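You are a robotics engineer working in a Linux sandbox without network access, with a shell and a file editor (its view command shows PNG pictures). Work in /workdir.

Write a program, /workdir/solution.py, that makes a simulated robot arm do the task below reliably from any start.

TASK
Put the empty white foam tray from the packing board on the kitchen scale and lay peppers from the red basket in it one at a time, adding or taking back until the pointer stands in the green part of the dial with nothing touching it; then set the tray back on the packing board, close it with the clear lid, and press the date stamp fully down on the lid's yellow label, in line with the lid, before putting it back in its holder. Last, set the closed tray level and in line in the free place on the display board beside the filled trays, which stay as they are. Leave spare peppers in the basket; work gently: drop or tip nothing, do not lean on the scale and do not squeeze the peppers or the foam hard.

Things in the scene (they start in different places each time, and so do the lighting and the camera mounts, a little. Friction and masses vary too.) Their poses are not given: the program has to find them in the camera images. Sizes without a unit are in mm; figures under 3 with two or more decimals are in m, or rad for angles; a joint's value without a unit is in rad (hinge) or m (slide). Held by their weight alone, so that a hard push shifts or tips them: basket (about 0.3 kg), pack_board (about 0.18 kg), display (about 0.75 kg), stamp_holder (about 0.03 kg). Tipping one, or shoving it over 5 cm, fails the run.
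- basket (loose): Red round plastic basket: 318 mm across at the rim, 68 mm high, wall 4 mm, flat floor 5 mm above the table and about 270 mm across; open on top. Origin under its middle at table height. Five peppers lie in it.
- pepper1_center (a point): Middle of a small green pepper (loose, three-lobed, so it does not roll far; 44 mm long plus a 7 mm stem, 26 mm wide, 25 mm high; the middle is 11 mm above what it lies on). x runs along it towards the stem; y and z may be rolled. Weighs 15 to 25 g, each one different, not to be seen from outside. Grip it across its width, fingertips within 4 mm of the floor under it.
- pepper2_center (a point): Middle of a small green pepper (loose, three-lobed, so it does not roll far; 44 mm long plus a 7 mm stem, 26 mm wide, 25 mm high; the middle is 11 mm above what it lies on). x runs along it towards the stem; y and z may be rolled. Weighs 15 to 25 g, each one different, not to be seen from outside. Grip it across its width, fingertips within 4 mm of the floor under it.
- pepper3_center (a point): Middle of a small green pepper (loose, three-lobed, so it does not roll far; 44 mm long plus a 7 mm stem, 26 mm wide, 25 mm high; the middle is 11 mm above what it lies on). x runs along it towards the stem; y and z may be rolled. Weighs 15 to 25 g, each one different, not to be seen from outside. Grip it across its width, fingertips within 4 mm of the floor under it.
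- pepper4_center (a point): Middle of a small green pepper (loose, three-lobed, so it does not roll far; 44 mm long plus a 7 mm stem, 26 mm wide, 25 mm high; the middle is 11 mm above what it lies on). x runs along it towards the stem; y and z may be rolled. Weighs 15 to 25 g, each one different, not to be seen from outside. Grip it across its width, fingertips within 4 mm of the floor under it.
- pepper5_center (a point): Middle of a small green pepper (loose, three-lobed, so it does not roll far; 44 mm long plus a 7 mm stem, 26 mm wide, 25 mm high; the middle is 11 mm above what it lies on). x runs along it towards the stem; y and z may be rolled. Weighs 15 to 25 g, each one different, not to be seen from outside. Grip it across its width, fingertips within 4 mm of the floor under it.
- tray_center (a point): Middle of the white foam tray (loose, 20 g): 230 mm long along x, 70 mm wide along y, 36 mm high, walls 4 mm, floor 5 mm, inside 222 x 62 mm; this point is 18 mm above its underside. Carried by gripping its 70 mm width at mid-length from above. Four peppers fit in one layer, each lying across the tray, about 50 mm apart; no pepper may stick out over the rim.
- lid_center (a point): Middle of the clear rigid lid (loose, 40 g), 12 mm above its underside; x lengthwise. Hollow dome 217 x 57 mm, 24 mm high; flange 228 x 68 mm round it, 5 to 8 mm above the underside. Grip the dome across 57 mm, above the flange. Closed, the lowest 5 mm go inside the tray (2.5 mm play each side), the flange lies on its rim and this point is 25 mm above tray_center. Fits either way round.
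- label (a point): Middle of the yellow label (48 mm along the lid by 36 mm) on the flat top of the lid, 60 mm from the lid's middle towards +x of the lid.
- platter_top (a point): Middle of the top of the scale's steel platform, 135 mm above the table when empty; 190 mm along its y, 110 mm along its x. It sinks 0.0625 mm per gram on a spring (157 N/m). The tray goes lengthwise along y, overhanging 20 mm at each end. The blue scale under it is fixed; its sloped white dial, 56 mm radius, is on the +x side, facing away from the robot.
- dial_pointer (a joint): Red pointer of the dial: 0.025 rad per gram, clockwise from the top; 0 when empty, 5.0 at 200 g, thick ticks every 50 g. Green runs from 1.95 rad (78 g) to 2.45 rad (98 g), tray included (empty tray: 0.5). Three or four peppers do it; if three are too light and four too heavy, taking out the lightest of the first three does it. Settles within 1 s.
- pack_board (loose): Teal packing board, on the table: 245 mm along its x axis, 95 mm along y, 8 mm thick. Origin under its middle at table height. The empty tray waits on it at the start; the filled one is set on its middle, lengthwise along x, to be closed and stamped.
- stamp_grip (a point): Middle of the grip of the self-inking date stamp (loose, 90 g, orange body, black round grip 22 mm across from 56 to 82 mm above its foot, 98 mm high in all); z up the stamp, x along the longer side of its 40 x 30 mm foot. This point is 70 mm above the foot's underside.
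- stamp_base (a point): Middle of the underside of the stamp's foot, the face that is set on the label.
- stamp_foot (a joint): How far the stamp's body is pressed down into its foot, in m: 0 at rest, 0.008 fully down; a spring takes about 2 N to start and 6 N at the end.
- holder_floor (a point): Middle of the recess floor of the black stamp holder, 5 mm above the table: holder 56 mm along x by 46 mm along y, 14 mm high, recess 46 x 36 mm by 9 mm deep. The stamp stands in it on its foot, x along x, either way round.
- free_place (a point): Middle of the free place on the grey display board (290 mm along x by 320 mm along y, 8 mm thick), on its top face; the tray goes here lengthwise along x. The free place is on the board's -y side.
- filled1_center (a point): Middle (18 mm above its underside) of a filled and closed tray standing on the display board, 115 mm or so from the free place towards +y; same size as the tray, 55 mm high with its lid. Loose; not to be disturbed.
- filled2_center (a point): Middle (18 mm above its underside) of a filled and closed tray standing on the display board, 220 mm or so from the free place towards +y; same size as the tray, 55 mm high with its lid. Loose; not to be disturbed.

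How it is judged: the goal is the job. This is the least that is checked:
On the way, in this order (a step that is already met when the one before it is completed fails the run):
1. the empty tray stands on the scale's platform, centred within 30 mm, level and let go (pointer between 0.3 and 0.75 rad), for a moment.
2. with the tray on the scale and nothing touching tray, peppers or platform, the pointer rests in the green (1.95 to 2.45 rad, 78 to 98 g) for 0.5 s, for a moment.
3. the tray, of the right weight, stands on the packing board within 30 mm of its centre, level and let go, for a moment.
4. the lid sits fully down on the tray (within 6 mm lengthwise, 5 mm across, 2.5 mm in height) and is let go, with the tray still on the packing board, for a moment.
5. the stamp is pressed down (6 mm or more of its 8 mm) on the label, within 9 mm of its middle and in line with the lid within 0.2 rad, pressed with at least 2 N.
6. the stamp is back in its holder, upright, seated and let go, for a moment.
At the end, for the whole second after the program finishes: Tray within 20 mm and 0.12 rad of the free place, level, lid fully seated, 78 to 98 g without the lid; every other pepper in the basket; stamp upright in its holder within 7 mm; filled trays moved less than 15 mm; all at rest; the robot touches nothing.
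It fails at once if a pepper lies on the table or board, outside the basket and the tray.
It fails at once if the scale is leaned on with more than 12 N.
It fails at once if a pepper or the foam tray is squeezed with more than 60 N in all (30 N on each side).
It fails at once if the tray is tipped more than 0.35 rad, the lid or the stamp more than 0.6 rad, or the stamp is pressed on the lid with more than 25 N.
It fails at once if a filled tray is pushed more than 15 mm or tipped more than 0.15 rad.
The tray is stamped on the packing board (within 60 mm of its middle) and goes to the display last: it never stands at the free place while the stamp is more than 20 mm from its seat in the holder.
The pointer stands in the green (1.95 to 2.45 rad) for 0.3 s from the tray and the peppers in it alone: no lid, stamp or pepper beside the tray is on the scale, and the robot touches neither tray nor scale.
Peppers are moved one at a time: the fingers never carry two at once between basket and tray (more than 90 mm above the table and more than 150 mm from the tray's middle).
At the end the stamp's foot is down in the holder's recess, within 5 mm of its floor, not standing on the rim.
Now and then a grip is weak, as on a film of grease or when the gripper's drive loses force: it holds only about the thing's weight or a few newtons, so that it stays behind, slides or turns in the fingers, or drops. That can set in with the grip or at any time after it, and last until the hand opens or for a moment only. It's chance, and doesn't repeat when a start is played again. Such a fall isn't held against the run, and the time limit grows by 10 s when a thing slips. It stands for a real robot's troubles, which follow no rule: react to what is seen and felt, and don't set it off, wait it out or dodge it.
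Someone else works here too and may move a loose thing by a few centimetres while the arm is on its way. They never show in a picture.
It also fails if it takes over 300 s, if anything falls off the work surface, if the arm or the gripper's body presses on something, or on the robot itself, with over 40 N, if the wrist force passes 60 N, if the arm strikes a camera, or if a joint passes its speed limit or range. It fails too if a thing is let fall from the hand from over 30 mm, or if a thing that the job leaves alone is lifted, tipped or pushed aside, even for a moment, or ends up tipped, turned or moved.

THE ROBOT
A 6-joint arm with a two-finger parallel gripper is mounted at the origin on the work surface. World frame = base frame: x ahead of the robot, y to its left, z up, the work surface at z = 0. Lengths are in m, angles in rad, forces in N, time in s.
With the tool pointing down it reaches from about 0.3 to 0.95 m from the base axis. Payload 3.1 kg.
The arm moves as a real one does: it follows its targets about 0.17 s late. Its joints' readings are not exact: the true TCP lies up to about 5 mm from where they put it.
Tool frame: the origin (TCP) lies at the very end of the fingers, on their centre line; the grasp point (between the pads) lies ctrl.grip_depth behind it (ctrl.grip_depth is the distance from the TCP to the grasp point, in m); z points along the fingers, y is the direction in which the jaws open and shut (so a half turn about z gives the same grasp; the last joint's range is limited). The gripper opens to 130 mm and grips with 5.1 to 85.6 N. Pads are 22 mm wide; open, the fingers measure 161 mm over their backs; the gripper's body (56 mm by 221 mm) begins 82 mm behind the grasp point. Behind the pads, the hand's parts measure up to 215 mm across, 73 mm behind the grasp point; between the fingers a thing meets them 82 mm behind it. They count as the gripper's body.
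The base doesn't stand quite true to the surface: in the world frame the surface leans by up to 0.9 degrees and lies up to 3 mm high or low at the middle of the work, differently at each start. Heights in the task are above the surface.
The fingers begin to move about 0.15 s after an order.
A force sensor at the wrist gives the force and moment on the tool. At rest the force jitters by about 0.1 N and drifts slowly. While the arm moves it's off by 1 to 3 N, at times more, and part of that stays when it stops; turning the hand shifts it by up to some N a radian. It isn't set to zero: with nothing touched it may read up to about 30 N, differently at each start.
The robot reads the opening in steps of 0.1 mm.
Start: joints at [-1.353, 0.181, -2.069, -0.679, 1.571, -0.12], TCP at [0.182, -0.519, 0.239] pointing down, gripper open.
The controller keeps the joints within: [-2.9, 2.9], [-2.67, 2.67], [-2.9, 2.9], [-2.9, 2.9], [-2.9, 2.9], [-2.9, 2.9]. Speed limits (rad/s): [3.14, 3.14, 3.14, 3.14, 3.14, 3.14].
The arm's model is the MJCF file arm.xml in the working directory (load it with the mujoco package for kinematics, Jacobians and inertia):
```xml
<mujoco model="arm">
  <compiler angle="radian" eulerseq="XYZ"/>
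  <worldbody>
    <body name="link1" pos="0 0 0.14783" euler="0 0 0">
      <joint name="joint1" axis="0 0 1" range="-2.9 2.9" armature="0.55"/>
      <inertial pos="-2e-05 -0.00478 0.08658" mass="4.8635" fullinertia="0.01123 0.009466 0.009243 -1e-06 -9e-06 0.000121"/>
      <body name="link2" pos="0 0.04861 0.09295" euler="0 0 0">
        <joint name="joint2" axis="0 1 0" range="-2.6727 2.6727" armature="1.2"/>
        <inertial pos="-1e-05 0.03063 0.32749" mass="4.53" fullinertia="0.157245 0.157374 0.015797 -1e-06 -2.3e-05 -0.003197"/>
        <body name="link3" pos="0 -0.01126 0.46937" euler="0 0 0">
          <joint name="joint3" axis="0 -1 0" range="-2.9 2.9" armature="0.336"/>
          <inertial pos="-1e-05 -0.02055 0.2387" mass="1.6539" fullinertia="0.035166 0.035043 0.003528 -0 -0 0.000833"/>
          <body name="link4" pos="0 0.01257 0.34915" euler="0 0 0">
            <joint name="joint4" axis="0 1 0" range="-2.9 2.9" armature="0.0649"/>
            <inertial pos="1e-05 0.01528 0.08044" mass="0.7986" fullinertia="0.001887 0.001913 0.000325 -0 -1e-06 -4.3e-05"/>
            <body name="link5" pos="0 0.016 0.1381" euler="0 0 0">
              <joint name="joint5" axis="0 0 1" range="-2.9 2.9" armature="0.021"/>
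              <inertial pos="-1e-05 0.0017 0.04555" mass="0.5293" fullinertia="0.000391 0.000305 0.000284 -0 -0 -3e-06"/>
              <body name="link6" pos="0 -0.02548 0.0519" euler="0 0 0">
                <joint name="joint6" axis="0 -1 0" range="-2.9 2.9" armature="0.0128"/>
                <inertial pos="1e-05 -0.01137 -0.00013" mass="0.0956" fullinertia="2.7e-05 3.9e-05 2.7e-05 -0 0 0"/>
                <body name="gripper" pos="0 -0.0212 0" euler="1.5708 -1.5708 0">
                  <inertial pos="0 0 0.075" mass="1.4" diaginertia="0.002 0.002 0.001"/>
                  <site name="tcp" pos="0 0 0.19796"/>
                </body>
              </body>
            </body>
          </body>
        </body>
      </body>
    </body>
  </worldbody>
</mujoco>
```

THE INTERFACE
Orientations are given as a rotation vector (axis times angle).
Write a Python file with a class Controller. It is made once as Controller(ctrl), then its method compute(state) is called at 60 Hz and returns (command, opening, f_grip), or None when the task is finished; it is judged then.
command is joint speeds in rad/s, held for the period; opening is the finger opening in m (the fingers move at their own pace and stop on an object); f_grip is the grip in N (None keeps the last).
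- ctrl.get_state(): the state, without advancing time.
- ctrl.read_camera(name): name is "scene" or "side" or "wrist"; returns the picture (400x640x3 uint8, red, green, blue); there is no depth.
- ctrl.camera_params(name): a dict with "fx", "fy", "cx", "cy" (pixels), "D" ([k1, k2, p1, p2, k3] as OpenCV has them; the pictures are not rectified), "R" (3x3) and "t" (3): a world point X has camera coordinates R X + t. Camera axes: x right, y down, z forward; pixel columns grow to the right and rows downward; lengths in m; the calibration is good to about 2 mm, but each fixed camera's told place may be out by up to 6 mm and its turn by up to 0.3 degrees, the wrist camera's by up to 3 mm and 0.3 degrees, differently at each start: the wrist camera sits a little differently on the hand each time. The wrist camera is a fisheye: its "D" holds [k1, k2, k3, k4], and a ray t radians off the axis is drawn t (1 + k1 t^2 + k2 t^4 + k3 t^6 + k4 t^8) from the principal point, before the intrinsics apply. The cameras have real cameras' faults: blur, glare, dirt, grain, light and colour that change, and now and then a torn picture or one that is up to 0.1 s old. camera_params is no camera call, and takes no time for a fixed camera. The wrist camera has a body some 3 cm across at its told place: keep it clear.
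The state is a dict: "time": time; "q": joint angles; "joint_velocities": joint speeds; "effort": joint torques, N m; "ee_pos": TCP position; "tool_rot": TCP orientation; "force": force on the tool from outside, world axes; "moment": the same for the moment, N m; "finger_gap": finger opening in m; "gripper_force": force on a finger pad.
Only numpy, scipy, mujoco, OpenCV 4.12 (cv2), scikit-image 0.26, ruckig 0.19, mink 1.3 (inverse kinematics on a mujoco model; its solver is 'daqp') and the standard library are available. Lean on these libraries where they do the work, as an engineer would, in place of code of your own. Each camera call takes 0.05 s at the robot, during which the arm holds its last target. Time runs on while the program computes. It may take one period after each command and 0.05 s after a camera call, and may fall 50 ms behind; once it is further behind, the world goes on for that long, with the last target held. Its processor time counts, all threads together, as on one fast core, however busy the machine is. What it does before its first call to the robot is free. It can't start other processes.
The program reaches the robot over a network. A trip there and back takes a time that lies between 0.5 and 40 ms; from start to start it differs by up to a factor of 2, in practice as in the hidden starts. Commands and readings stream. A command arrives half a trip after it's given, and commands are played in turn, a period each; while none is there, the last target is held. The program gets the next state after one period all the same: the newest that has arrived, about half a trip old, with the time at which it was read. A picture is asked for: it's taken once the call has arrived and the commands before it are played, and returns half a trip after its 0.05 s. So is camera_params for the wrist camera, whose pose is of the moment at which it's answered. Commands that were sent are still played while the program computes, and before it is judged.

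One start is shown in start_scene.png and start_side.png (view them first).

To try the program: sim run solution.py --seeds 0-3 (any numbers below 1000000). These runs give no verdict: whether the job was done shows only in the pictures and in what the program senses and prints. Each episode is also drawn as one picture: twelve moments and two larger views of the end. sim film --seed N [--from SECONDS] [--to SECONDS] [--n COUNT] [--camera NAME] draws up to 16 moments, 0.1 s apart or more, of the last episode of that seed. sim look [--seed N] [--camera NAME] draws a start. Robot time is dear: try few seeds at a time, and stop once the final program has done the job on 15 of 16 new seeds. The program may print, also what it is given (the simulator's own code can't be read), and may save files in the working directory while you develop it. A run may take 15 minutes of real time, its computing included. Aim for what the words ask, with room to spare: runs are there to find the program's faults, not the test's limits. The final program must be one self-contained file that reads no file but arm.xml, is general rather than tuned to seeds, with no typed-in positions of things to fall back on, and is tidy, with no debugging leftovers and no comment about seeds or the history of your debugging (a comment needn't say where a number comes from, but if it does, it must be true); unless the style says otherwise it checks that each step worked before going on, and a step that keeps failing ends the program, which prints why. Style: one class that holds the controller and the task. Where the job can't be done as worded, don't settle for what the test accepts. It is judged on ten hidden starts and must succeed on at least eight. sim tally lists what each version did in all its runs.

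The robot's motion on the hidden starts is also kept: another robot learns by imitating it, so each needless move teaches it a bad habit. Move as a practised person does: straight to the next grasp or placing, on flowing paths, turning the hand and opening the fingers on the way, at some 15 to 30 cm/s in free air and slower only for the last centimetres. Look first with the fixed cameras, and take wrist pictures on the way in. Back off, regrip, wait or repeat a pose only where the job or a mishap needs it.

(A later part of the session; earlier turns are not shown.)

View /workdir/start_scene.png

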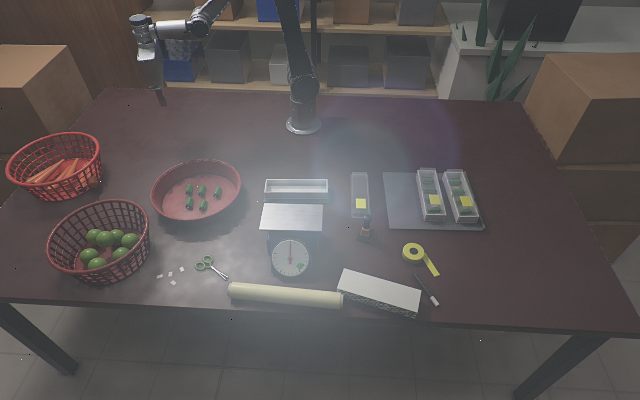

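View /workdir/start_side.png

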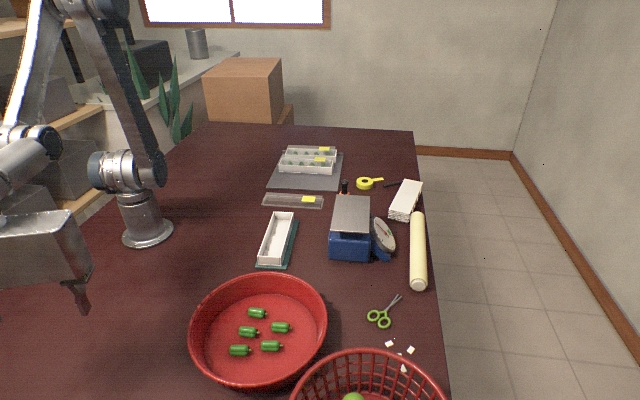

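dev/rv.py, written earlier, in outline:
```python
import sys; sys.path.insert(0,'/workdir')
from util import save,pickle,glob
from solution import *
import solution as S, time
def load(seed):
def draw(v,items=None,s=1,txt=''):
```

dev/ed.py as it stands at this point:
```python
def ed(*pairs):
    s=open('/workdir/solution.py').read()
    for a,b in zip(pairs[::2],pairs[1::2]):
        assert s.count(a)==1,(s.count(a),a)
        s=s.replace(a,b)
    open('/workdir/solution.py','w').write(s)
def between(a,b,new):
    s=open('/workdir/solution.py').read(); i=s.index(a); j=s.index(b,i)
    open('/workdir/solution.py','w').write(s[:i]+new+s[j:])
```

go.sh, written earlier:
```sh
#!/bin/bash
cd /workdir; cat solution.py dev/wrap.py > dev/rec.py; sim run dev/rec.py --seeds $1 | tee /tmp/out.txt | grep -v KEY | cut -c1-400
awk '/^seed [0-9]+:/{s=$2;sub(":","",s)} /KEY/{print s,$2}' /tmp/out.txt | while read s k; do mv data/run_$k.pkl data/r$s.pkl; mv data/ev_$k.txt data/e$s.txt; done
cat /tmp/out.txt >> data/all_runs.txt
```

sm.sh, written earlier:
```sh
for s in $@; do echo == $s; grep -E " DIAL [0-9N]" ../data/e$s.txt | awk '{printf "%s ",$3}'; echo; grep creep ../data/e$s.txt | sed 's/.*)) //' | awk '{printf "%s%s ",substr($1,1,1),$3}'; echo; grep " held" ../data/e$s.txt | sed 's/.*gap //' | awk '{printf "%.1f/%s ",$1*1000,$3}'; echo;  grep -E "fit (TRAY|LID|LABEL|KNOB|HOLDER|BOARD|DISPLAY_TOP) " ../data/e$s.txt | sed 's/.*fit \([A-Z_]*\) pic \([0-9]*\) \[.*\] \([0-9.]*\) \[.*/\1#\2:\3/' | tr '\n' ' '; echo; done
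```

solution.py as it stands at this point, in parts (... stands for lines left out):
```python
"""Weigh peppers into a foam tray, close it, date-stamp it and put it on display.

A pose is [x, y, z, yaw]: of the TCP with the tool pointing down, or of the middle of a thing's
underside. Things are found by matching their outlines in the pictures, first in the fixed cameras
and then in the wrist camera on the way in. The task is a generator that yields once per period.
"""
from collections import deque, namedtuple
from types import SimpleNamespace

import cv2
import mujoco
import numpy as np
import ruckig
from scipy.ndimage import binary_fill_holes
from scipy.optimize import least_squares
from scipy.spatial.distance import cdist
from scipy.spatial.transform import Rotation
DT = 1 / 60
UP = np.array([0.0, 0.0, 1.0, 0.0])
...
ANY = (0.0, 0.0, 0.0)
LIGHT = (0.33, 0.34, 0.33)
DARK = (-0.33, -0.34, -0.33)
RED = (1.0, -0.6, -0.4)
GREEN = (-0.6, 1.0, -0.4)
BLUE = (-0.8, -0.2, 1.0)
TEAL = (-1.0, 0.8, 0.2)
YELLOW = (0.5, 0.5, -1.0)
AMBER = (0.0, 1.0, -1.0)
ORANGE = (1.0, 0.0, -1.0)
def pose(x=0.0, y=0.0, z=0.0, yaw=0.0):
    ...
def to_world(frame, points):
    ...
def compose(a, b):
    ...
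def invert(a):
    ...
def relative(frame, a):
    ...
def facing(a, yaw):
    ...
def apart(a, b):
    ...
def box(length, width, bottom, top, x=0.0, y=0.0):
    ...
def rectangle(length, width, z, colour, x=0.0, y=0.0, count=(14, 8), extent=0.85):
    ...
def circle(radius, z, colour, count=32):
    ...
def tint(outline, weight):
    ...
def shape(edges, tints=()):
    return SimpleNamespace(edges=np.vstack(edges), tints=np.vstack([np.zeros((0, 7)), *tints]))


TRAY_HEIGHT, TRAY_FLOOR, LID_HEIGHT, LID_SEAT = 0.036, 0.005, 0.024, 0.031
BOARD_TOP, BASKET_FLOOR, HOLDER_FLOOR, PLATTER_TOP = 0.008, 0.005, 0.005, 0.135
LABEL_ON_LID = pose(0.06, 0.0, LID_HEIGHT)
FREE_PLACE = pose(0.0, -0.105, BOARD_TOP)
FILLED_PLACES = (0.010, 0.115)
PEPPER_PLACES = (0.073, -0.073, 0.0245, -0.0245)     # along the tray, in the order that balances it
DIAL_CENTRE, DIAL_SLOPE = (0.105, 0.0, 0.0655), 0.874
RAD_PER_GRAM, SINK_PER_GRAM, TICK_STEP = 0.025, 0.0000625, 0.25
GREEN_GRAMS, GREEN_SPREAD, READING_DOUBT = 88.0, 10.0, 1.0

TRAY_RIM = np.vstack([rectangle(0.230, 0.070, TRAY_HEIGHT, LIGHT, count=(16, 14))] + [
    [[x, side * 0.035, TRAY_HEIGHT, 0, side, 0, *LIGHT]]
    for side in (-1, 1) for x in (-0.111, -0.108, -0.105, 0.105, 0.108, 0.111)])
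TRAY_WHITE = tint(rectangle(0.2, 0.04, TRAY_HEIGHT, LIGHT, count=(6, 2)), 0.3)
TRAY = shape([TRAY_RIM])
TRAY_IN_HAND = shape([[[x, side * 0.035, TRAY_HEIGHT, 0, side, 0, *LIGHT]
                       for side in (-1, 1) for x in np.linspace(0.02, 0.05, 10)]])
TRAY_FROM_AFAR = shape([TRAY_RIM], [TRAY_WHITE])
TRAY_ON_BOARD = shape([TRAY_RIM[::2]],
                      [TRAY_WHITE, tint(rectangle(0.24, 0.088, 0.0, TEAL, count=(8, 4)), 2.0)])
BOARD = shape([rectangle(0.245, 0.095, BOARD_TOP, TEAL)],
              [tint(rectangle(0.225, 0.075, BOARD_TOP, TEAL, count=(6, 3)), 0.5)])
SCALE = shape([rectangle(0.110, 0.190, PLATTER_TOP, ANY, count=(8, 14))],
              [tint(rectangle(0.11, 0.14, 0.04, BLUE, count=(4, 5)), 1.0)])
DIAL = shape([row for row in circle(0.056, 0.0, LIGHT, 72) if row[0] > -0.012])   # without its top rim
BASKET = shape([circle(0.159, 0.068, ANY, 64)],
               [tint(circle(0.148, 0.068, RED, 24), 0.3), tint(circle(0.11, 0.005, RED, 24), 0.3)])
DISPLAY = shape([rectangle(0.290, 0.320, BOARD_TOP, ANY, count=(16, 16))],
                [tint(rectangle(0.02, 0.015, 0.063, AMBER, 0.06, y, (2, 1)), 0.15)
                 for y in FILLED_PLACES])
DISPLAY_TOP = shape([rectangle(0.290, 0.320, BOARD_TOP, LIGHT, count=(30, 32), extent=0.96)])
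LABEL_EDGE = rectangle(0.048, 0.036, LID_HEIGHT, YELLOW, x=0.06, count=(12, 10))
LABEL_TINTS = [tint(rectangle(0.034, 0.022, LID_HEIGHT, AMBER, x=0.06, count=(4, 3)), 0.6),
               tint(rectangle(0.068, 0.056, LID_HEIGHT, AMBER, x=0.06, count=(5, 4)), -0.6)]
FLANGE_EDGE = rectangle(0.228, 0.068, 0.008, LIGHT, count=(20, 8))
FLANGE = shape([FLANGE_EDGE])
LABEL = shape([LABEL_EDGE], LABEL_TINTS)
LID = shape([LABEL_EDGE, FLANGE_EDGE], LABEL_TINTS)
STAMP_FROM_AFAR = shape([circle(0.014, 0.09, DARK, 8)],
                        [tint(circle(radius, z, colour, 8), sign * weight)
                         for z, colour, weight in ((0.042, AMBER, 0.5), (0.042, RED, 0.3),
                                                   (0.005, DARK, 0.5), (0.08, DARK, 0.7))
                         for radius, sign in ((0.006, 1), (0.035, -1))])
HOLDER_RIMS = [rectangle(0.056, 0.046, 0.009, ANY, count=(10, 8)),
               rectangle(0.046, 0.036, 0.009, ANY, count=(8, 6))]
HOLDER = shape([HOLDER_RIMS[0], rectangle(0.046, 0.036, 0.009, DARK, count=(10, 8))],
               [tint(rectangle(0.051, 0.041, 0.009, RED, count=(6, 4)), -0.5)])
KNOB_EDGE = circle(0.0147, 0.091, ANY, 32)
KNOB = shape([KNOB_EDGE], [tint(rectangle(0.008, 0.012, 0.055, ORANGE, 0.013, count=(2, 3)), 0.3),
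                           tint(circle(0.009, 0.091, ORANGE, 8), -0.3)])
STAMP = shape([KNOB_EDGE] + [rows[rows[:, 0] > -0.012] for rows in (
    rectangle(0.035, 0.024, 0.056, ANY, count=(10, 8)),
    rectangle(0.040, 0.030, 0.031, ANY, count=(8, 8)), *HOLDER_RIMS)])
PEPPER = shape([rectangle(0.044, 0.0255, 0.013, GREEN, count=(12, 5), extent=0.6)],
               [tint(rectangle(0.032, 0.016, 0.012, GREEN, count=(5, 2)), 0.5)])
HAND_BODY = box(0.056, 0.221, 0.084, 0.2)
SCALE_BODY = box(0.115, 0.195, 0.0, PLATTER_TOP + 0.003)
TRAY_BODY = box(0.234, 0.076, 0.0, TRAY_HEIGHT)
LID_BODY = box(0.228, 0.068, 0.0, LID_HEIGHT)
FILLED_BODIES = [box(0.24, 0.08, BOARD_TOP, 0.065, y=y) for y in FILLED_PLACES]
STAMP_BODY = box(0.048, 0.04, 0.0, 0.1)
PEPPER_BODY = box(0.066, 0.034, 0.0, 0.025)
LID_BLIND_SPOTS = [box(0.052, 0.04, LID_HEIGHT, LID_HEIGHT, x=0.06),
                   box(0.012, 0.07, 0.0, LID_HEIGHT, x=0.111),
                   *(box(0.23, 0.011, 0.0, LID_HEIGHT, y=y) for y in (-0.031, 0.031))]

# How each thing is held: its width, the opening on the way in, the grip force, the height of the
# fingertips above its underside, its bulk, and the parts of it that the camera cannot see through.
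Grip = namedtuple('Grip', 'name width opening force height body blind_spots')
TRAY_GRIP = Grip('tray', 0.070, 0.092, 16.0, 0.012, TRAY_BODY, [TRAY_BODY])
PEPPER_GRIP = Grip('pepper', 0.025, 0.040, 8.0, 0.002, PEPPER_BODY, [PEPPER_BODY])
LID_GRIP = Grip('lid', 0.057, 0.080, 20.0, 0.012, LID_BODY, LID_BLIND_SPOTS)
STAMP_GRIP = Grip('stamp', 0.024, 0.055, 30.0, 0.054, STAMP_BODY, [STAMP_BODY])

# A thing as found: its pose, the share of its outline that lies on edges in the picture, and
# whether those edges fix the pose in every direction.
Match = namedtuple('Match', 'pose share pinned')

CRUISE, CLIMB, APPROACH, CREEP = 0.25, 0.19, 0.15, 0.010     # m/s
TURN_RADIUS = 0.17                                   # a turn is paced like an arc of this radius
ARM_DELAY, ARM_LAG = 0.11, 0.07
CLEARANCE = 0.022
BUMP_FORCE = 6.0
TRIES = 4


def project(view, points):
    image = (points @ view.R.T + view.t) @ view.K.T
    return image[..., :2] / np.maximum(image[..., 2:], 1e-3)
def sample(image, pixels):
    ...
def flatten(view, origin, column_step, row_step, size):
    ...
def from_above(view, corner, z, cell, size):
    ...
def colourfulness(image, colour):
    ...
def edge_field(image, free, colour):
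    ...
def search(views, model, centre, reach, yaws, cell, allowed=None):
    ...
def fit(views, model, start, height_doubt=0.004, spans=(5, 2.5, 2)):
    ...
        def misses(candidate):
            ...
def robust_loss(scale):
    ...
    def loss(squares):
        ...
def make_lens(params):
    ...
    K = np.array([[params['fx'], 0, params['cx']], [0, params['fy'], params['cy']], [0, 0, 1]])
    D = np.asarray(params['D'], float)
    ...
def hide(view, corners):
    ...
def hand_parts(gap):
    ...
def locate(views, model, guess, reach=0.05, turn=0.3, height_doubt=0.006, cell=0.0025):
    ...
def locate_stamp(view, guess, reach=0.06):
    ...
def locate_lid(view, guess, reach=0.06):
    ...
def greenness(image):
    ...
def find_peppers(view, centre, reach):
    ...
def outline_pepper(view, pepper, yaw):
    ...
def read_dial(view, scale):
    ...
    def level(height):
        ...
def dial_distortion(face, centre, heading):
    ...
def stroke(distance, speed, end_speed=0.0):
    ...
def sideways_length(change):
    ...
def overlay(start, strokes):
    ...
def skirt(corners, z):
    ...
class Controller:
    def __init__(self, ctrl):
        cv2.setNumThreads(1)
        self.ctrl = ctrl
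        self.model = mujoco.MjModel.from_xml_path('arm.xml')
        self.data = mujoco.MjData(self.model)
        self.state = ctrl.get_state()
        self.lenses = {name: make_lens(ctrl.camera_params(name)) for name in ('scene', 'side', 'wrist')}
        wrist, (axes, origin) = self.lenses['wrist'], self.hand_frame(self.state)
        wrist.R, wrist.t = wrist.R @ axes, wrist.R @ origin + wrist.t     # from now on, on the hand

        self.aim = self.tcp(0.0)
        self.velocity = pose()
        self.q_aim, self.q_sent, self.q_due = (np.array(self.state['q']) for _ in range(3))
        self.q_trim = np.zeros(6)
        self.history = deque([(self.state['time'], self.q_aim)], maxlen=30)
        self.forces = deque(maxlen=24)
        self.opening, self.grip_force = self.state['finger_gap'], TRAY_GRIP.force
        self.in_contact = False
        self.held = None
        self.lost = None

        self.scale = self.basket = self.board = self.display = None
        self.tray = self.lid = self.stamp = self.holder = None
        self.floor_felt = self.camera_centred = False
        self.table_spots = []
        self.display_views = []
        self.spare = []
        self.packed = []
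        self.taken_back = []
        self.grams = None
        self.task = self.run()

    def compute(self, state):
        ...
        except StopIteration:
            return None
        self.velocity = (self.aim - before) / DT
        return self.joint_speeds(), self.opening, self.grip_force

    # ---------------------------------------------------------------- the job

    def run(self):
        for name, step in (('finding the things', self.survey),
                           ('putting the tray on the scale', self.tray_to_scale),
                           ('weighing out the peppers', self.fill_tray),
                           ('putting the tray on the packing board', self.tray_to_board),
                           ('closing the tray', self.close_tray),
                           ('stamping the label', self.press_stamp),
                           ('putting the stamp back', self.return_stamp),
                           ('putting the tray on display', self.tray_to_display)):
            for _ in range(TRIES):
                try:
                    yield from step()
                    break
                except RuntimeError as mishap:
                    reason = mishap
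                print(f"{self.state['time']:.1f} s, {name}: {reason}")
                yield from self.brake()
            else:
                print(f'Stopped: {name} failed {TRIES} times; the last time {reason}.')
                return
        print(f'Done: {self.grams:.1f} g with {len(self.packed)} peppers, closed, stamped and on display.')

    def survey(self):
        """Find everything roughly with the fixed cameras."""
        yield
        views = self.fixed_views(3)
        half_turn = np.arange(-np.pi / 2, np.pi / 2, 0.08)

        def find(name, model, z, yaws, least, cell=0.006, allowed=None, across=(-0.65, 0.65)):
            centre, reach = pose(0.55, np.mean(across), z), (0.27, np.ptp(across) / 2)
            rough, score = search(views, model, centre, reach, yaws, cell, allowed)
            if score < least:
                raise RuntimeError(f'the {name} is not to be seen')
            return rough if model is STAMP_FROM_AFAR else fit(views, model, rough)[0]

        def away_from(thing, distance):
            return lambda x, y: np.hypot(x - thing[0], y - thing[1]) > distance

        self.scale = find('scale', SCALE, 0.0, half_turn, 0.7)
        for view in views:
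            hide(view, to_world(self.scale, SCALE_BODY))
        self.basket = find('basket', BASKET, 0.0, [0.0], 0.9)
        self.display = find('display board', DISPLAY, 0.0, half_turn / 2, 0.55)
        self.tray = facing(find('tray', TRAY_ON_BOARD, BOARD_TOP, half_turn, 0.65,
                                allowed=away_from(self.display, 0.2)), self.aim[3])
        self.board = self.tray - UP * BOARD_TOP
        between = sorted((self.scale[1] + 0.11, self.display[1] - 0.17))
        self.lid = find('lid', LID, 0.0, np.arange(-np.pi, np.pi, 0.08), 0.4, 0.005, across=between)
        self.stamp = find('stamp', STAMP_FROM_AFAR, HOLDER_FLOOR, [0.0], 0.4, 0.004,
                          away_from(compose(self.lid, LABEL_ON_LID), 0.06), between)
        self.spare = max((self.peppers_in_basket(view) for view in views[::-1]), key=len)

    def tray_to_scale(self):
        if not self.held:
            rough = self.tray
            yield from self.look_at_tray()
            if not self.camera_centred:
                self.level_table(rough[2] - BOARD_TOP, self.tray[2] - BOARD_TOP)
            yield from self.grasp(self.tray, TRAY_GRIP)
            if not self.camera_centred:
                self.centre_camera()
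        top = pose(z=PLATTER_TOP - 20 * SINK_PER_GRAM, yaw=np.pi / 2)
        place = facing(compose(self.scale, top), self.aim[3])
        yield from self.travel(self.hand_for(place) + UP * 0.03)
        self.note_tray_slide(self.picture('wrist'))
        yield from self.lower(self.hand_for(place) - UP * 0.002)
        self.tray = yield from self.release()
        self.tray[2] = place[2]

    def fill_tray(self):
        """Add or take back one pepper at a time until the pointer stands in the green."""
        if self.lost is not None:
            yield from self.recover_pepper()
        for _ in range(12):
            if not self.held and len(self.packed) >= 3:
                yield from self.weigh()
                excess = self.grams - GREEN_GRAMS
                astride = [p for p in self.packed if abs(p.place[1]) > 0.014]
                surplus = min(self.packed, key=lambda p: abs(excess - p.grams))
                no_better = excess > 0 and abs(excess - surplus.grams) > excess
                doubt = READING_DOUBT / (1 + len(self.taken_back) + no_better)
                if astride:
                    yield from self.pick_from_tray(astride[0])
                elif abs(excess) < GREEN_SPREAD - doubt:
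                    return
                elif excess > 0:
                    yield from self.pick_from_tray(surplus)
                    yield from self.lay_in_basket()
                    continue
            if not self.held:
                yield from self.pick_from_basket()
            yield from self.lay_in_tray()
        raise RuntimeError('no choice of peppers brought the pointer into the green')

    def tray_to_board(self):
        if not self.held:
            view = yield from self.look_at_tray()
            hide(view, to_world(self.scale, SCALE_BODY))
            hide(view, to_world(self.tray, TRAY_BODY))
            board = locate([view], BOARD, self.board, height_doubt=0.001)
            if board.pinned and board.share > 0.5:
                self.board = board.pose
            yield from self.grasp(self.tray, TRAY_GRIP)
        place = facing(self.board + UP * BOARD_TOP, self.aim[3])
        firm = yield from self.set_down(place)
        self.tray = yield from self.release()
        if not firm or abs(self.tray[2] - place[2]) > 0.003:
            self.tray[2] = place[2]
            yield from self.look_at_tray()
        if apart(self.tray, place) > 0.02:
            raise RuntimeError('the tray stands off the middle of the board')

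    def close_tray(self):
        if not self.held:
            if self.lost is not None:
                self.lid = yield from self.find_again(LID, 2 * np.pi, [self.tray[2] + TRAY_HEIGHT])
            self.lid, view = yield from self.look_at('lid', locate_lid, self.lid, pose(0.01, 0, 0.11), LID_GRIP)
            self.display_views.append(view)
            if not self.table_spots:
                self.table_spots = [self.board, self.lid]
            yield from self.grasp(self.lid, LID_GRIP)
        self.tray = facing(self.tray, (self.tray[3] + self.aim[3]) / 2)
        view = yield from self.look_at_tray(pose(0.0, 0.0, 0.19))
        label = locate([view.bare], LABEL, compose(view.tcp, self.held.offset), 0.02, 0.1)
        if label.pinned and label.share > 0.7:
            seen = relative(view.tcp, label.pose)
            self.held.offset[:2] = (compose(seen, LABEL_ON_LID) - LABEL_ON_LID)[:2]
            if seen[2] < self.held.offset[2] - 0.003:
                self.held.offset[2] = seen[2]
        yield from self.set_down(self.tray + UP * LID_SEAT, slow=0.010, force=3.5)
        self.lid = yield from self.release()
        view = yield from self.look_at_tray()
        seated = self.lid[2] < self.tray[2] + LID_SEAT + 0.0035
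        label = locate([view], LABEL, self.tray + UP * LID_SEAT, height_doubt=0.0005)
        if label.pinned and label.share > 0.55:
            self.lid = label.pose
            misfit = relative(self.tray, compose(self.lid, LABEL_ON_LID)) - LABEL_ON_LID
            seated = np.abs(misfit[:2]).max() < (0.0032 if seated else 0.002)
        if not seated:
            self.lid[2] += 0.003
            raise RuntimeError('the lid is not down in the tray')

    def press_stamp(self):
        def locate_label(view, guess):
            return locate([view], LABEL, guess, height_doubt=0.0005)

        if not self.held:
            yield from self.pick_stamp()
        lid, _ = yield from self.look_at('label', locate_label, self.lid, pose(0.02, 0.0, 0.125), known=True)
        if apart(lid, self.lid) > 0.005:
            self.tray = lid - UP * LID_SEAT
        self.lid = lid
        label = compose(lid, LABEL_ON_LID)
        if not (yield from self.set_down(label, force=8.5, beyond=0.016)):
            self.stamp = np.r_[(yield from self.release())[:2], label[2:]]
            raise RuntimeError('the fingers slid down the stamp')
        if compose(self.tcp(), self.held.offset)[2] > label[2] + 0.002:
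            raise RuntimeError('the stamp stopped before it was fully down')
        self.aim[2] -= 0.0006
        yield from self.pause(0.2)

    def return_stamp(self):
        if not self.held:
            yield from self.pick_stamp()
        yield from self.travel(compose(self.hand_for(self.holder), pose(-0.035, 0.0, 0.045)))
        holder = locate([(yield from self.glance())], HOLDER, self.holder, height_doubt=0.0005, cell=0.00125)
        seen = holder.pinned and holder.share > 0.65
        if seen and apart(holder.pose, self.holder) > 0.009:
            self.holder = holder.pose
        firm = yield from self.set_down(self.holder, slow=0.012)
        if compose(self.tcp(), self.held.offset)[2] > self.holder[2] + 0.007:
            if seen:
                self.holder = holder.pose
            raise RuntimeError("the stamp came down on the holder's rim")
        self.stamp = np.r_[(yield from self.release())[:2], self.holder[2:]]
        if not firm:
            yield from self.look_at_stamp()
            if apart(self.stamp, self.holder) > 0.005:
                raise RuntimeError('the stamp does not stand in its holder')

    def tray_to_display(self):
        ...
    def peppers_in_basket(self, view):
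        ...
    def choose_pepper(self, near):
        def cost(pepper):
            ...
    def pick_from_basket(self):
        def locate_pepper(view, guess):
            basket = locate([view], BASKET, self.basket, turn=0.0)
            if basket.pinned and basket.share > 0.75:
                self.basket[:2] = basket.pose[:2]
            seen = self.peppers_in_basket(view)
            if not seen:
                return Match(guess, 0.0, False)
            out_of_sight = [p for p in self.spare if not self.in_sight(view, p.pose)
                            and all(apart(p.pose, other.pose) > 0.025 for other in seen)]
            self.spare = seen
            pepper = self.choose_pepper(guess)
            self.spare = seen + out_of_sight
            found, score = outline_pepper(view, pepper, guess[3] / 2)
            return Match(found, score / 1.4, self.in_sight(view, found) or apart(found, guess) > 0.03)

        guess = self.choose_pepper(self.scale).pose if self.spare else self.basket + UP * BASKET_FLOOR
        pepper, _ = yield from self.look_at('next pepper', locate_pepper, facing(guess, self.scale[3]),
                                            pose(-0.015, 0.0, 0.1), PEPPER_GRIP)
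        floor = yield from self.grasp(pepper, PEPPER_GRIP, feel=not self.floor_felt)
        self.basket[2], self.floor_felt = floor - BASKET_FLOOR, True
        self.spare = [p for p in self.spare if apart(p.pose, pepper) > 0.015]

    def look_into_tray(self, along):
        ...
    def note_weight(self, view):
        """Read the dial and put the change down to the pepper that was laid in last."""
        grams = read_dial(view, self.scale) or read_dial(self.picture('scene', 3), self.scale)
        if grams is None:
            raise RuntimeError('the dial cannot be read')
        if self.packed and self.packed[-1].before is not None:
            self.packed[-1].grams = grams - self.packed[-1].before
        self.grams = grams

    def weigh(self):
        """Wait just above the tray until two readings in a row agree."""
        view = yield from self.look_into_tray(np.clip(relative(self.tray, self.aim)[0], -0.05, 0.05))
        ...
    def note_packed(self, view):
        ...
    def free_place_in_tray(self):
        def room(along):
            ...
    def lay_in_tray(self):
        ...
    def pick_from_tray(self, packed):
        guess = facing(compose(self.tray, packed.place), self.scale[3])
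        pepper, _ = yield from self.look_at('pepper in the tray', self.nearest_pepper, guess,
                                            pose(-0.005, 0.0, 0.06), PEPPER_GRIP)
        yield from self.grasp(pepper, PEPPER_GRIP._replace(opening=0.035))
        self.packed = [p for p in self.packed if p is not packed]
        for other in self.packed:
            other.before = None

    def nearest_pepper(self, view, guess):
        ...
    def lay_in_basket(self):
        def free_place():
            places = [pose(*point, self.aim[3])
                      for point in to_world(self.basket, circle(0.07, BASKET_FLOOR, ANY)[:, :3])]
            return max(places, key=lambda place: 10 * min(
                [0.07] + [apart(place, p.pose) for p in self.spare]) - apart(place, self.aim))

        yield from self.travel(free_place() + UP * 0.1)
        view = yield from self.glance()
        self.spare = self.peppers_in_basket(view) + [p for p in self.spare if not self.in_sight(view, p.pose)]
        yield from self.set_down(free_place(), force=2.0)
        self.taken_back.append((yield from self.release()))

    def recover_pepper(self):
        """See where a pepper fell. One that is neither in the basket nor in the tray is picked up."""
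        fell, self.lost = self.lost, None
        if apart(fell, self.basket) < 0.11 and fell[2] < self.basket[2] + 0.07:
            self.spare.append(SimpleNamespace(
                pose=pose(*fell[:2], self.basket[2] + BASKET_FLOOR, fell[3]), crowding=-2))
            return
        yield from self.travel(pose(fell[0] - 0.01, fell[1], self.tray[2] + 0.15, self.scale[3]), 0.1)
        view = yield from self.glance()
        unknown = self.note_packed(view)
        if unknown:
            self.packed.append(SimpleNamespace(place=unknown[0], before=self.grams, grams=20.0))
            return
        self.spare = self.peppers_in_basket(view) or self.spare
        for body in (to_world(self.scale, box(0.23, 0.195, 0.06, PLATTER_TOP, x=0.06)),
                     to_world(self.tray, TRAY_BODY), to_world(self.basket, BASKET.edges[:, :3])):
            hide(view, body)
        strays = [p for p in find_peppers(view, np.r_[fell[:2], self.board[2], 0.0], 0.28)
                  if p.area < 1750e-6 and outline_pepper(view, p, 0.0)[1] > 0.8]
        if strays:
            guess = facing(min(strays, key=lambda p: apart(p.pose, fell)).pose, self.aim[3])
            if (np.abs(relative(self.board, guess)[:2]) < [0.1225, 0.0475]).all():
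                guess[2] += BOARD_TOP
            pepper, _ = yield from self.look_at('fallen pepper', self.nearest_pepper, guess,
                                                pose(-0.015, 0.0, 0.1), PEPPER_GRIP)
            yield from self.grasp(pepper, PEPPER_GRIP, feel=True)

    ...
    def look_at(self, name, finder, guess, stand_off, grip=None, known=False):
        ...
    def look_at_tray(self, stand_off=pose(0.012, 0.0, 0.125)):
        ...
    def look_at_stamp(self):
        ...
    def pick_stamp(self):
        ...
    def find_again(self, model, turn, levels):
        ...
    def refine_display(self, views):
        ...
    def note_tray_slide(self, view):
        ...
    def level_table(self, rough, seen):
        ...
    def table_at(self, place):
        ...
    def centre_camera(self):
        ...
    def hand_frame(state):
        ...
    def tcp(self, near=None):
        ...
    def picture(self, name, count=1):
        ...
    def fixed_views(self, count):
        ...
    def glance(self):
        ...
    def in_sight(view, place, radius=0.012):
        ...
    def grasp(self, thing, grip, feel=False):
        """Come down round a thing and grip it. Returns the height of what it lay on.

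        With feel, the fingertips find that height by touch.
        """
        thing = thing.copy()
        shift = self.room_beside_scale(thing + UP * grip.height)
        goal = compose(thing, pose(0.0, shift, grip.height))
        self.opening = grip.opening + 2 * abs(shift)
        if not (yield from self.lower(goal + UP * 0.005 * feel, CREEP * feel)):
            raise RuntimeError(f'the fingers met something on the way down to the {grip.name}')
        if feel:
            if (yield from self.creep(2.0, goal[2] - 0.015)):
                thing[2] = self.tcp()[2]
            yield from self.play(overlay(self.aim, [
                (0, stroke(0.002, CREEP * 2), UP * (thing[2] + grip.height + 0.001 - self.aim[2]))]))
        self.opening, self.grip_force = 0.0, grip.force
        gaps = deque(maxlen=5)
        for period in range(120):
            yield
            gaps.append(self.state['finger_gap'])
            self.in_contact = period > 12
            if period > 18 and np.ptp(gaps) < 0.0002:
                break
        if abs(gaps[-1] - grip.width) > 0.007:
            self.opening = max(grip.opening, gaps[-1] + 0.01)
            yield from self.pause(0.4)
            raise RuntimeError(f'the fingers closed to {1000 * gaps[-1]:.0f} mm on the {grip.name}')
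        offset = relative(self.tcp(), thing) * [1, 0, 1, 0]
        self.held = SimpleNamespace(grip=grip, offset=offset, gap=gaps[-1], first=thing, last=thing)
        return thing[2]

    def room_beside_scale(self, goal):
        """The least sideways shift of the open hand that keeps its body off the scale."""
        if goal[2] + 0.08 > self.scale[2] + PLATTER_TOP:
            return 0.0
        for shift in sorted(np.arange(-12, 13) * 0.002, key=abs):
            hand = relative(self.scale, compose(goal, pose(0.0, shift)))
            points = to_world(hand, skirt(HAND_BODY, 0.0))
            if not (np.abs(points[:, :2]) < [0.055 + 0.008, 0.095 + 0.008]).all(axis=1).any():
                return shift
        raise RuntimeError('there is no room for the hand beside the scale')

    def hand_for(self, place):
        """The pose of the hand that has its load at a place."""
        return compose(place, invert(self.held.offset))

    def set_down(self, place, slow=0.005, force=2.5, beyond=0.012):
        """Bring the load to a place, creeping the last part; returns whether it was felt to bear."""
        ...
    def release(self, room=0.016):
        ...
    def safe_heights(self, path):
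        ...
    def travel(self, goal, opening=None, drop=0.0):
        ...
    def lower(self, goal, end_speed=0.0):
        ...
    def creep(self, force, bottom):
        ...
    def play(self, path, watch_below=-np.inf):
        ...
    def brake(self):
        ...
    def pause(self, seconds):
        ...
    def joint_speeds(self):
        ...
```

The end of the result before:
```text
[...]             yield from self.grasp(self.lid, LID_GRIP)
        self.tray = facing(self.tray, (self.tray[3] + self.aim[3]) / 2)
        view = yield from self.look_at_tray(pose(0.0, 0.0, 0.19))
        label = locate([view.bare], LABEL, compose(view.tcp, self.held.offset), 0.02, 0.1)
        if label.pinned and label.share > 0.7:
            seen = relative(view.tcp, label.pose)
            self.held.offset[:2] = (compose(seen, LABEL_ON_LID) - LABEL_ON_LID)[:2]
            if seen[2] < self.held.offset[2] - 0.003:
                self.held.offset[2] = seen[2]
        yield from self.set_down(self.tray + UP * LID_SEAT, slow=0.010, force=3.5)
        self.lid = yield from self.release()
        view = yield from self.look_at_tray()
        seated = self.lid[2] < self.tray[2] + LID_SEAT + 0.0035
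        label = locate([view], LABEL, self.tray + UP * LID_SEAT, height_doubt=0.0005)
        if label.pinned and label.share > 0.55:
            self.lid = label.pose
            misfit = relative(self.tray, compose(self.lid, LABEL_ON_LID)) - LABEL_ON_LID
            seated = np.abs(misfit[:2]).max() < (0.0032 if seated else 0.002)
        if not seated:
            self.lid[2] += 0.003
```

```bash
cd /workdir/dev; python - <<'E'
from rv import *
ims=[]
for s in (8,3,2,10):
    pics,_=load(s);tr=[a for v in pics for n,a,b in v.fits if n=='KNOB'][0]
    P,_=search(pics[:2],STAMP_FROM_AFAR,np.r_[tr[:2],.005,0],.06,[0],.004);print((P-tr)*1e3)
    for v in pics[:2]:
        u=project(v,tr[:3]+[0,0,.05]).round();im=cv2.resize(cv2.getRectSubPix(v.image.astype(np.uint8),(49,49),tuple(u)),(490,490),interpolation=cv2.INTER_CUBIC)
        for Q,c in((tr,(0,255,0)),(P,(255,0,255))):
            for z in(.005,.042,.08,.09): cv2.circle(im,tuple(((project(v,Q[:3]+[0,0,z])-u)*10+245).astype(int).tolist()),4,c,-1)
        ims.append(im)
sheet(ims)
E
```

View /workdir/pics/a.png

```text
[  8.     -32.      -4.1606 -15.0039]
[ 16.    -12.     -1.141 -19.788]
[  8.      -4.      -3.7028 -28.1226]
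[ 8.      0.     -4.874  -1.7297]
```

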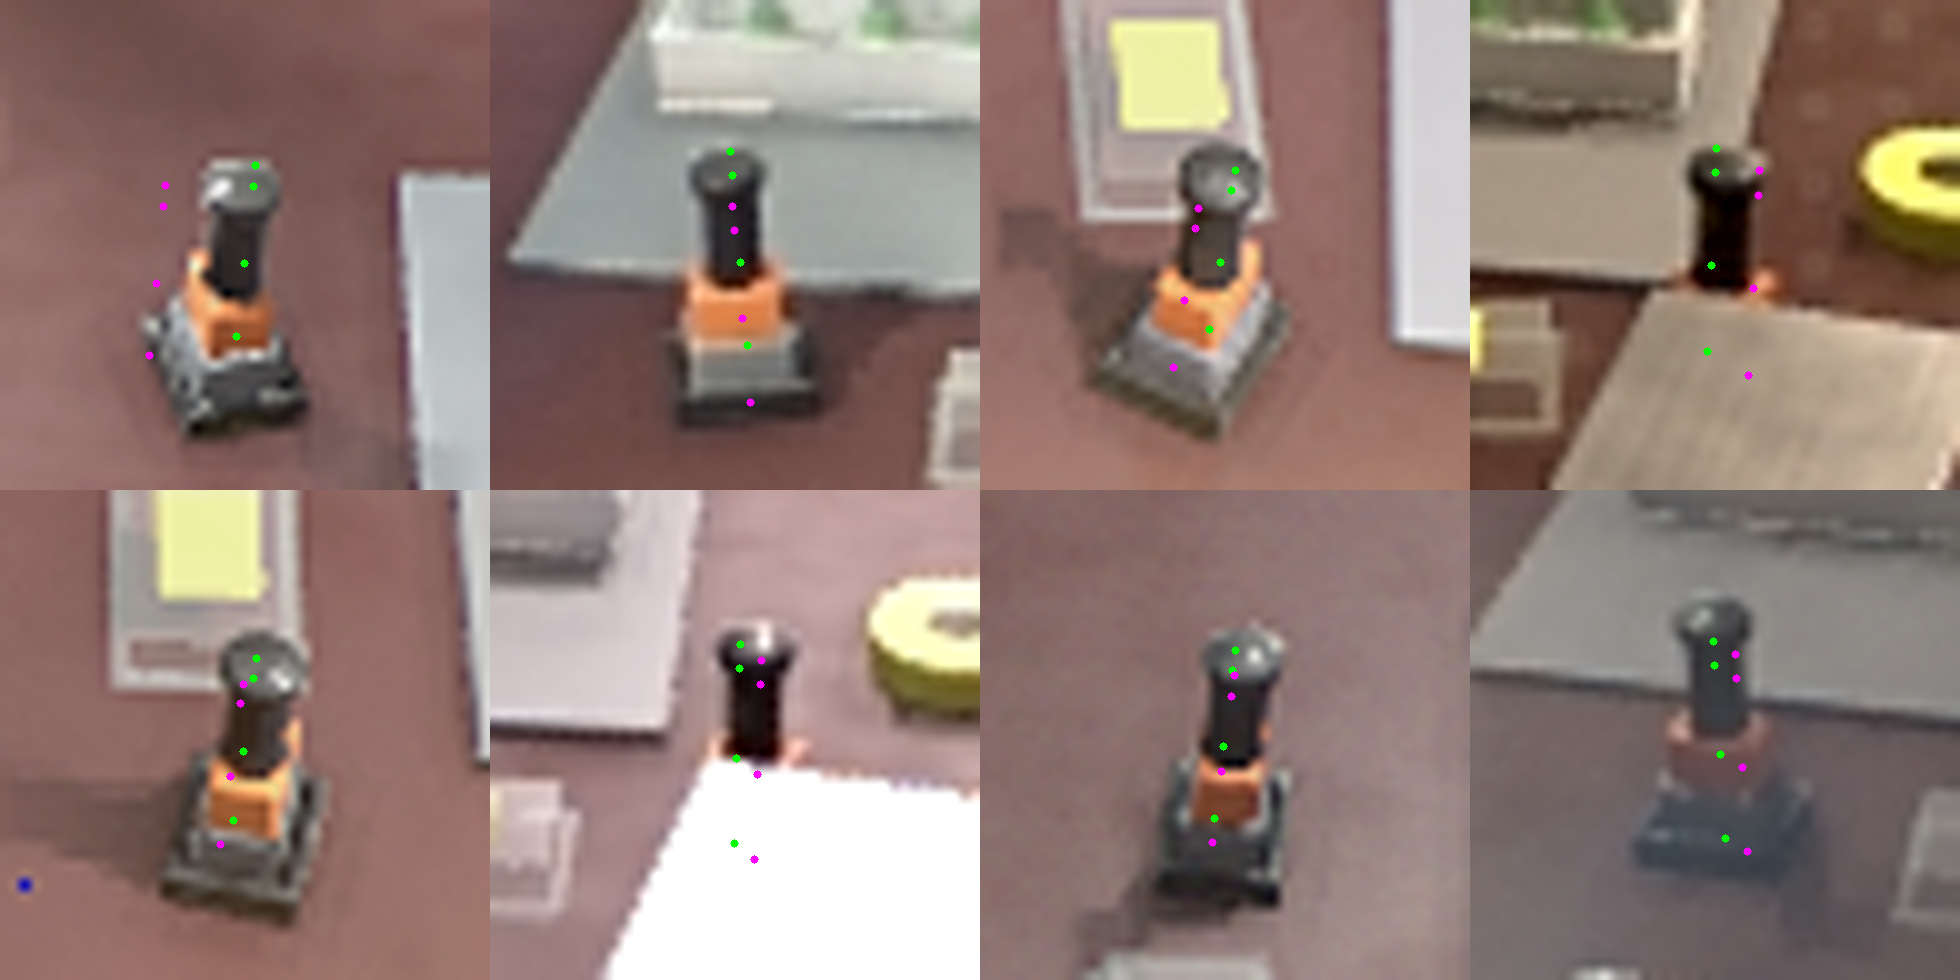

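```bash
cd /workdir/dev; python - <<'E'
from ed import *
ed("""((0.042, AMBER, 0.5), (0.042, RED, 0.3),
                                                   (0.005, DARK, 0.5), (0.08, DARK, 0.7))""","""((0.026, AMBER, 1.4), (0.026, RED, 0.6),
                                                   (-0.018, DARK, 1.0), (0.058, DARK, 1.6))""",
"circle(0.014, 0.09, DARK, 8)","circle(0.014, 0.088, DARK, 8)","HOLDER_FLOOR, [0.0], 0.4, 0.004","HOLDER_FLOOR, [0.0], 0.8, 0.004",
"TRIES = 4","TRIES = 5",
"LID_GRIP = Grip","PEPPER_END_GRIP = Grip('pepper', 0.046, 0.068, 8.0, 0.002, PEPPER_BODY[:, [1, 0, 2]],\n                       [PEPPER_BODY[:, [1, 0, 2]]])\nLID_GRIP = Grip",
"        self.packed = [p for p in self.packed if p is not packed]\n","        self.packed = [p for p in self.packed if p is not packed]\n        self.grams -= packed.grams\n",
"crowding=-2))","crowding=0.0))",
"""            self.packed[-1].grams = grams - self.packed[-1].before
        self.grams = grams
""","""            self.packed[-1].grams = grams - self.packed[-1].before
        self.grams = grams
        if self.packed and self.packed[-1].grams < 7:
            self.lost = compose(self.tray, self.packed.pop().place)
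            raise RuntimeError('the last pepper is not in the tray')
""",
"""        if self.lost is not None:
            yield from self.recover_pepper()
        for _ in range(12):
""","""        for _ in range(12):
            if self.lost is not None and not self.held:
                yield from self.recover_pepper()
            if self.held and self.held.grip is PEPPER_END_GRIP:
                yield from self.lay_in_basket()
""",
"""                    yield from self.lay_in_basket()
                    continue""","""                    self.taken_back.append((yield from self.lay_in_basket()))
                    continue""",
"        self.taken_back.append((yield from self.release()))","        return (yield from self.release())",
"""            yield from self.grasp(pepper, PEPPER_GRIP, feel=True)
""","""            if self.room_beside_scale(pepper, PEPPER_GRIP) is not None:
                yield from self.grasp(pepper, PEPPER_GRIP, feel=True)
            else:
                by_its_ends = facing(compose(pepper, pose(yaw=np.pi / 2)), self.tray[3])
                yield from self.travel(np.r_[pepper[:2], self.aim[2], by_its_ends[3]])
                yield from self.grasp(by_its_ends, PEPPER_END_GRIP, feel=True)
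""",
"""guess,
                                                pose(-0.015, 0.0, 0.1), PEPPER_GRIP)""","""guess,
                                                pose(-0.015, 0.0, 0.12), PEPPER_GRIP)""",
"""        shift = self.room_beside_scale(thing + UP * grip.height)
""","""        shift = self.room_beside_scale(thing, grip)
        if shift is None:
            raise RuntimeError(f'the {grip.name} lies too close to the scale for the hand')
""","self.opening = grip.opening + 2 * abs(shift)","self.opening = min(grip.opening + 2 * abs(shift), WIDEST)","BUMP_FORCE = ","WIDEST = 0.13\nBUMP_FORCE = ",
"""            if seen:
                self.holder = holder.pose
            raise""","""            self.rim_hits += 1
            nudge = pose(0.004 * (0, 1, -1)[(self.rim_hits - 1) % 3])
            self.holder = compose(holder.pose if seen else self.holder, nudge)
            raise""",
"        self.table_spots = []\n","        self.rim_hits = 0\n        self.table_spots = []\n",
"apart(holder.pose, self.holder) > 0.009","apart(holder.pose, self.holder) > 0.008",
"""            yield from self.look_at_tray()
            if self.display_views:""","""            fell = self.lost is not None
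            view = yield from self.look_at_tray()
            if fell and not self.lid_sits(view, True):
                self.steps.appendleft(('closing the tray again', self.close_tray))
                raise RuntimeError('the lid came loose in the fall')
            if self.display_views:""")
between("    def room_beside_scale","    def hand_for",'''    def room_beside_scale(self, thing, grip):
        """The least sideways shift of the open hand that keeps its body off the scale, if any."""
        if thing[2] + grip.height + 0.08 > self.scale[2] + PLATTER_TOP:
            return 0.0
        overhang = 0.02 * (grip.name == 'pepper')
        most = int(((WIDEST - grip.width) / 2 - 0.003) / 0.002)
        for shift in sorted(np.arange(-most, most + 1) * 0.002, key=abs):
            hand = relative(self.scale, compose(thing, pose(0.0, shift)))
            gaps = np.abs(to_world(hand, skirt(HAND_BODY, 0.0))[:, :2]) - [0.055, 0.095 + overhang]
            if gaps.max(axis=1).min() > 0.009:
                return shift
        return None

''')
between("        for name, step in (('finding","        print(f'Done",'''        failures = Counter()
        while self.steps:
            name, step = self.steps[0]
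            try:
                yield from step()
                self.steps.popleft()
            except RuntimeError as mishap:
                print(f"{self.state['time']:.1f} s, {name}: {mishap}")
                yield from self.brake()
                failures[name] += 1
                if failures[name] == TRIES:
                    print(f'Stopped: {name} failed {TRIES} times.')
                    return
''')
ed("import deque,","import Counter, deque,","    def run(self):\n",'''    def run(self):
        """Do the steps in turn. A step that meets a mishap starts over from how things then are."""
''',
"        self.task = self.run()","""        self.steps = deque([('finding the things', self.survey),
                            ('putting the tray on the scale', self.tray_to_scale),
                            ('weighing out the peppers', self.fill_tray),
                            ('putting the tray on the packing board', self.tray_to_board),
                            ('closing the tray', self.close_tray),
                            ('stamping the label', self.press_stamp),
                            ('putting the stamp back', self.return_stamp),
                            ('putting the tray on display', self.tray_to_display)])
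        self.task = self.run()""")
between("        seated = self.lid[2] <","    def press_stamp",'''        if not self.lid_sits(view, self.lid[2] < self.tray[2] + LID_SEAT + 0.004):
            raise RuntimeError('the lid is not down in the tray')

    def lid_sits(self, view, felt_down):
        """Whether the label lies within the lid's play in the tray; under glare, what was felt."""
        label = locate([view], LABEL, self.tray + UP * LID_SEAT, height_doubt=0.0005)
        if not label.pinned or label.share < 0.55:
            return felt_down
        misfit = relative(self.tray, compose(label.pose, LABEL_ON_LID)) - LABEL_ON_LID
        sits = np.abs(misfit[:2]).max() < (0.003 if felt_down else 0.002)
        self.lid = label.pose if sits else label.pose + UP * 0.003
        return sits

''')
E
python - <<'E'
from rv import *
for s in range(11):
    pics,_=load(s);tr=([a for v in pics for n,a,b in v.fits if n=='KNOB']+[pose(.4365,.238)])[0];f={n:a for n,a,b in pics[1].fits};L=compose(f['LID'],LABEL_ON_LID)
    al=lambda x,y:np.hypot(x-L[0],y-L[1])>.06
    P,sc=search(pics[:2],STAMP_FROM_AFAR,pose(.55,.24,.005),(.27,.1),[0],.004,al);_,s2=search(pics[:2],STAMP_FROM_AFAR,pose(.55,.24,.005),(.27,.1),[0],.004,lambda x,y:al(x,y)&(np.hypot(x-tr[0],y-tr[1])>.05))
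    print(s,((P-tr)[:2]*1e3).round(),'%.1f %.1f'%(sc,s2),[ '%.2f'%locate([v],LABEL,a,height_doubt=.0005).share for v in pics for n,a,b in v.fits if n=='LABEL' and a[2]<.1][:4])
E
cat >> wrap.py <<'E'
_Rec=Controller
_INJ=eval(open('dev/inject.txt').read())
class Controller(_Rec):
    _cnt={}; _t=None
    def grasp(s,t,g,**k):
        r=yield from super().grasp(t,g,**k); n=s._cnt[g.name]=s._cnt.get(g.name,0)+1
        if (g.name,n) in _INJ: s._t=s.state['time']+_INJ[g.name,n][0]; s._dur=_INJ[g.name,n][1]; s._g=s.held.gap+_INJ[g.name,n][2]
        return r
    def compute(s,st):
        r=super().compute(st)
        if r and s._t and s._t<st['time']<s._t+s._dur and r[1]==0: return r[0],s._g,r[2]
        return r
E
echo "{('pepper',1):(0.95,.15,.006),('pepper',4):(1.7,.15,.006),('lid',1):(0.7,.15,.006),('stamp',1):(3.9,2,.0006),('tray',3):(1.3,.2,.006)}" > inject.txt; ./go.sh 11; bash sm.sh 11
```

```text
0 [-17.   0.] 2.9 1.0 ['0.59', '0.00', '0.00', '0.00']
1 [ 6. -6.] 3.6 1.0 []
2 [ 6. -1.] 3.2 1.0 ['0.57', '0.79']
3 [ 3. -8.] 2.9 0.9 ['1.00', '1.00']
4 [-4. -0.] 2.6 0.8 ['0.86', '0.82']
5 [-3. -4.] 3.7 0.9 ['0.93', '1.00']
6 [ 8. -3.] 2.2 0.8 ['0.98', '0.91']
7 [-3.  6.] 2.3 0.8 ['0.86', '1.00']
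8 [4. 0.] 2.9 0.7 ['0.48', '0.59', '0.41', '0.52']
9 [-7.  3.] 2.7 0.7 ['0.73', '0.79']
10 [1. 4.] 2.1 0.6 ['1.00', '1.00']
seed 11: ran (103.14 s, 0.73 s of it while the program computed)
  peaks (forces smoothed over 0.04 s; joint_speed as a share of its limit): {'wrist_N': 34.56, 'joint_speed': 0.53}
  printed:
    14.0 s, weighing out the peppers: the pepper slipped from the fingers
    19.3 s, weighing out the peppers: the pepper lies too close to the scale for the hand
    40.1 s, weighing out the peppers: the pepper slipped from the fingers
    54.0 s, closing the tray: the lid slipped from the fingers
    84.3 s, putting the tray on display: the tray slipped from the fingers
    90.8 s, putting the tray on display: the tray is not to be seen
    93.9 s, putting the tray on display: the fingers met something on the way down to the tray
    97.7 s, putting the tray on display: the fingers closed to 0 mm on the tray
    101.6 s, putting the tray on display: the fingers closed to 0 mm on the tray
    Stopped: putting the tray on display failed 5 times.
seed 11 drawn, picture: /workdir/pics/film_28_11.png
1 run
== 11
19.67 42.02 79.07 79.20 
T3.1 T4.3 T7.7 T18.5 T21.0 
70.1/16.0 24.7/8.0 24.9/7.9 24.9/7.9 24.9/8.0 69.9/16.0 56.9/20.0 56.9/20.0 23.2/28.4 69.9/16.0 
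LID#1:0.93 TRAY#2:0.65 TRAY#2:1.00 TRAY#3:1.00 TRAY#9:0.20 TRAY#9:0.84 TRAY#11:0.93 TRAY#11:0.93 TRAY#14:0.96 TRAY#14:0.96 TRAY#16:1.00 TRAY#16:1.00 BOARD#16:0.95 BOARD#16:0.95 LID#17:0.28 LID#17:1.00 LID#17:0.93 LID#19:1.00 LID#19:1.00 LID#19:0.87 TRAY#20:1.00 TRAY#20:1.00 LABEL#20:1.00 LABEL#20:1.00 TRAY#21:1.00 TRAY#21:1.00 LABEL#21:0.59 LABEL#21:0.73 KNOB#22:0.91 LABEL#23:0.76 LABEL#23:0.76 LABEL#24:0.85 LABEL#24:0.85 HOLDER#25:0.67 HOLDER#25:0.67 TRAY#26:1.00 TRAY#26:1.00 DISPLAY_TOP#26:0.69 TRAY#30:0.13 TRAY#30:0.53 TRAY#31:0.07 TRAY#31:0.28 TRAY#32:0.04 TRAY#32:0.28 TRAY#33:0.35 TRAY#33:0.33 TRAY#34:0.25 TRAY#34:0.35 TRAY#35:0.04 TRAY#35:0.57 TRAY#36:0.15 TRAY#36:0.53 TRAY#37:0.16 TRAY#37:0.42 TRAY#38:0.11 TRAY#38:0.51 TRAY#39:0.16 TRAY#39:0.51 TRAY#40:0.14 TRAY#40:0.44
```

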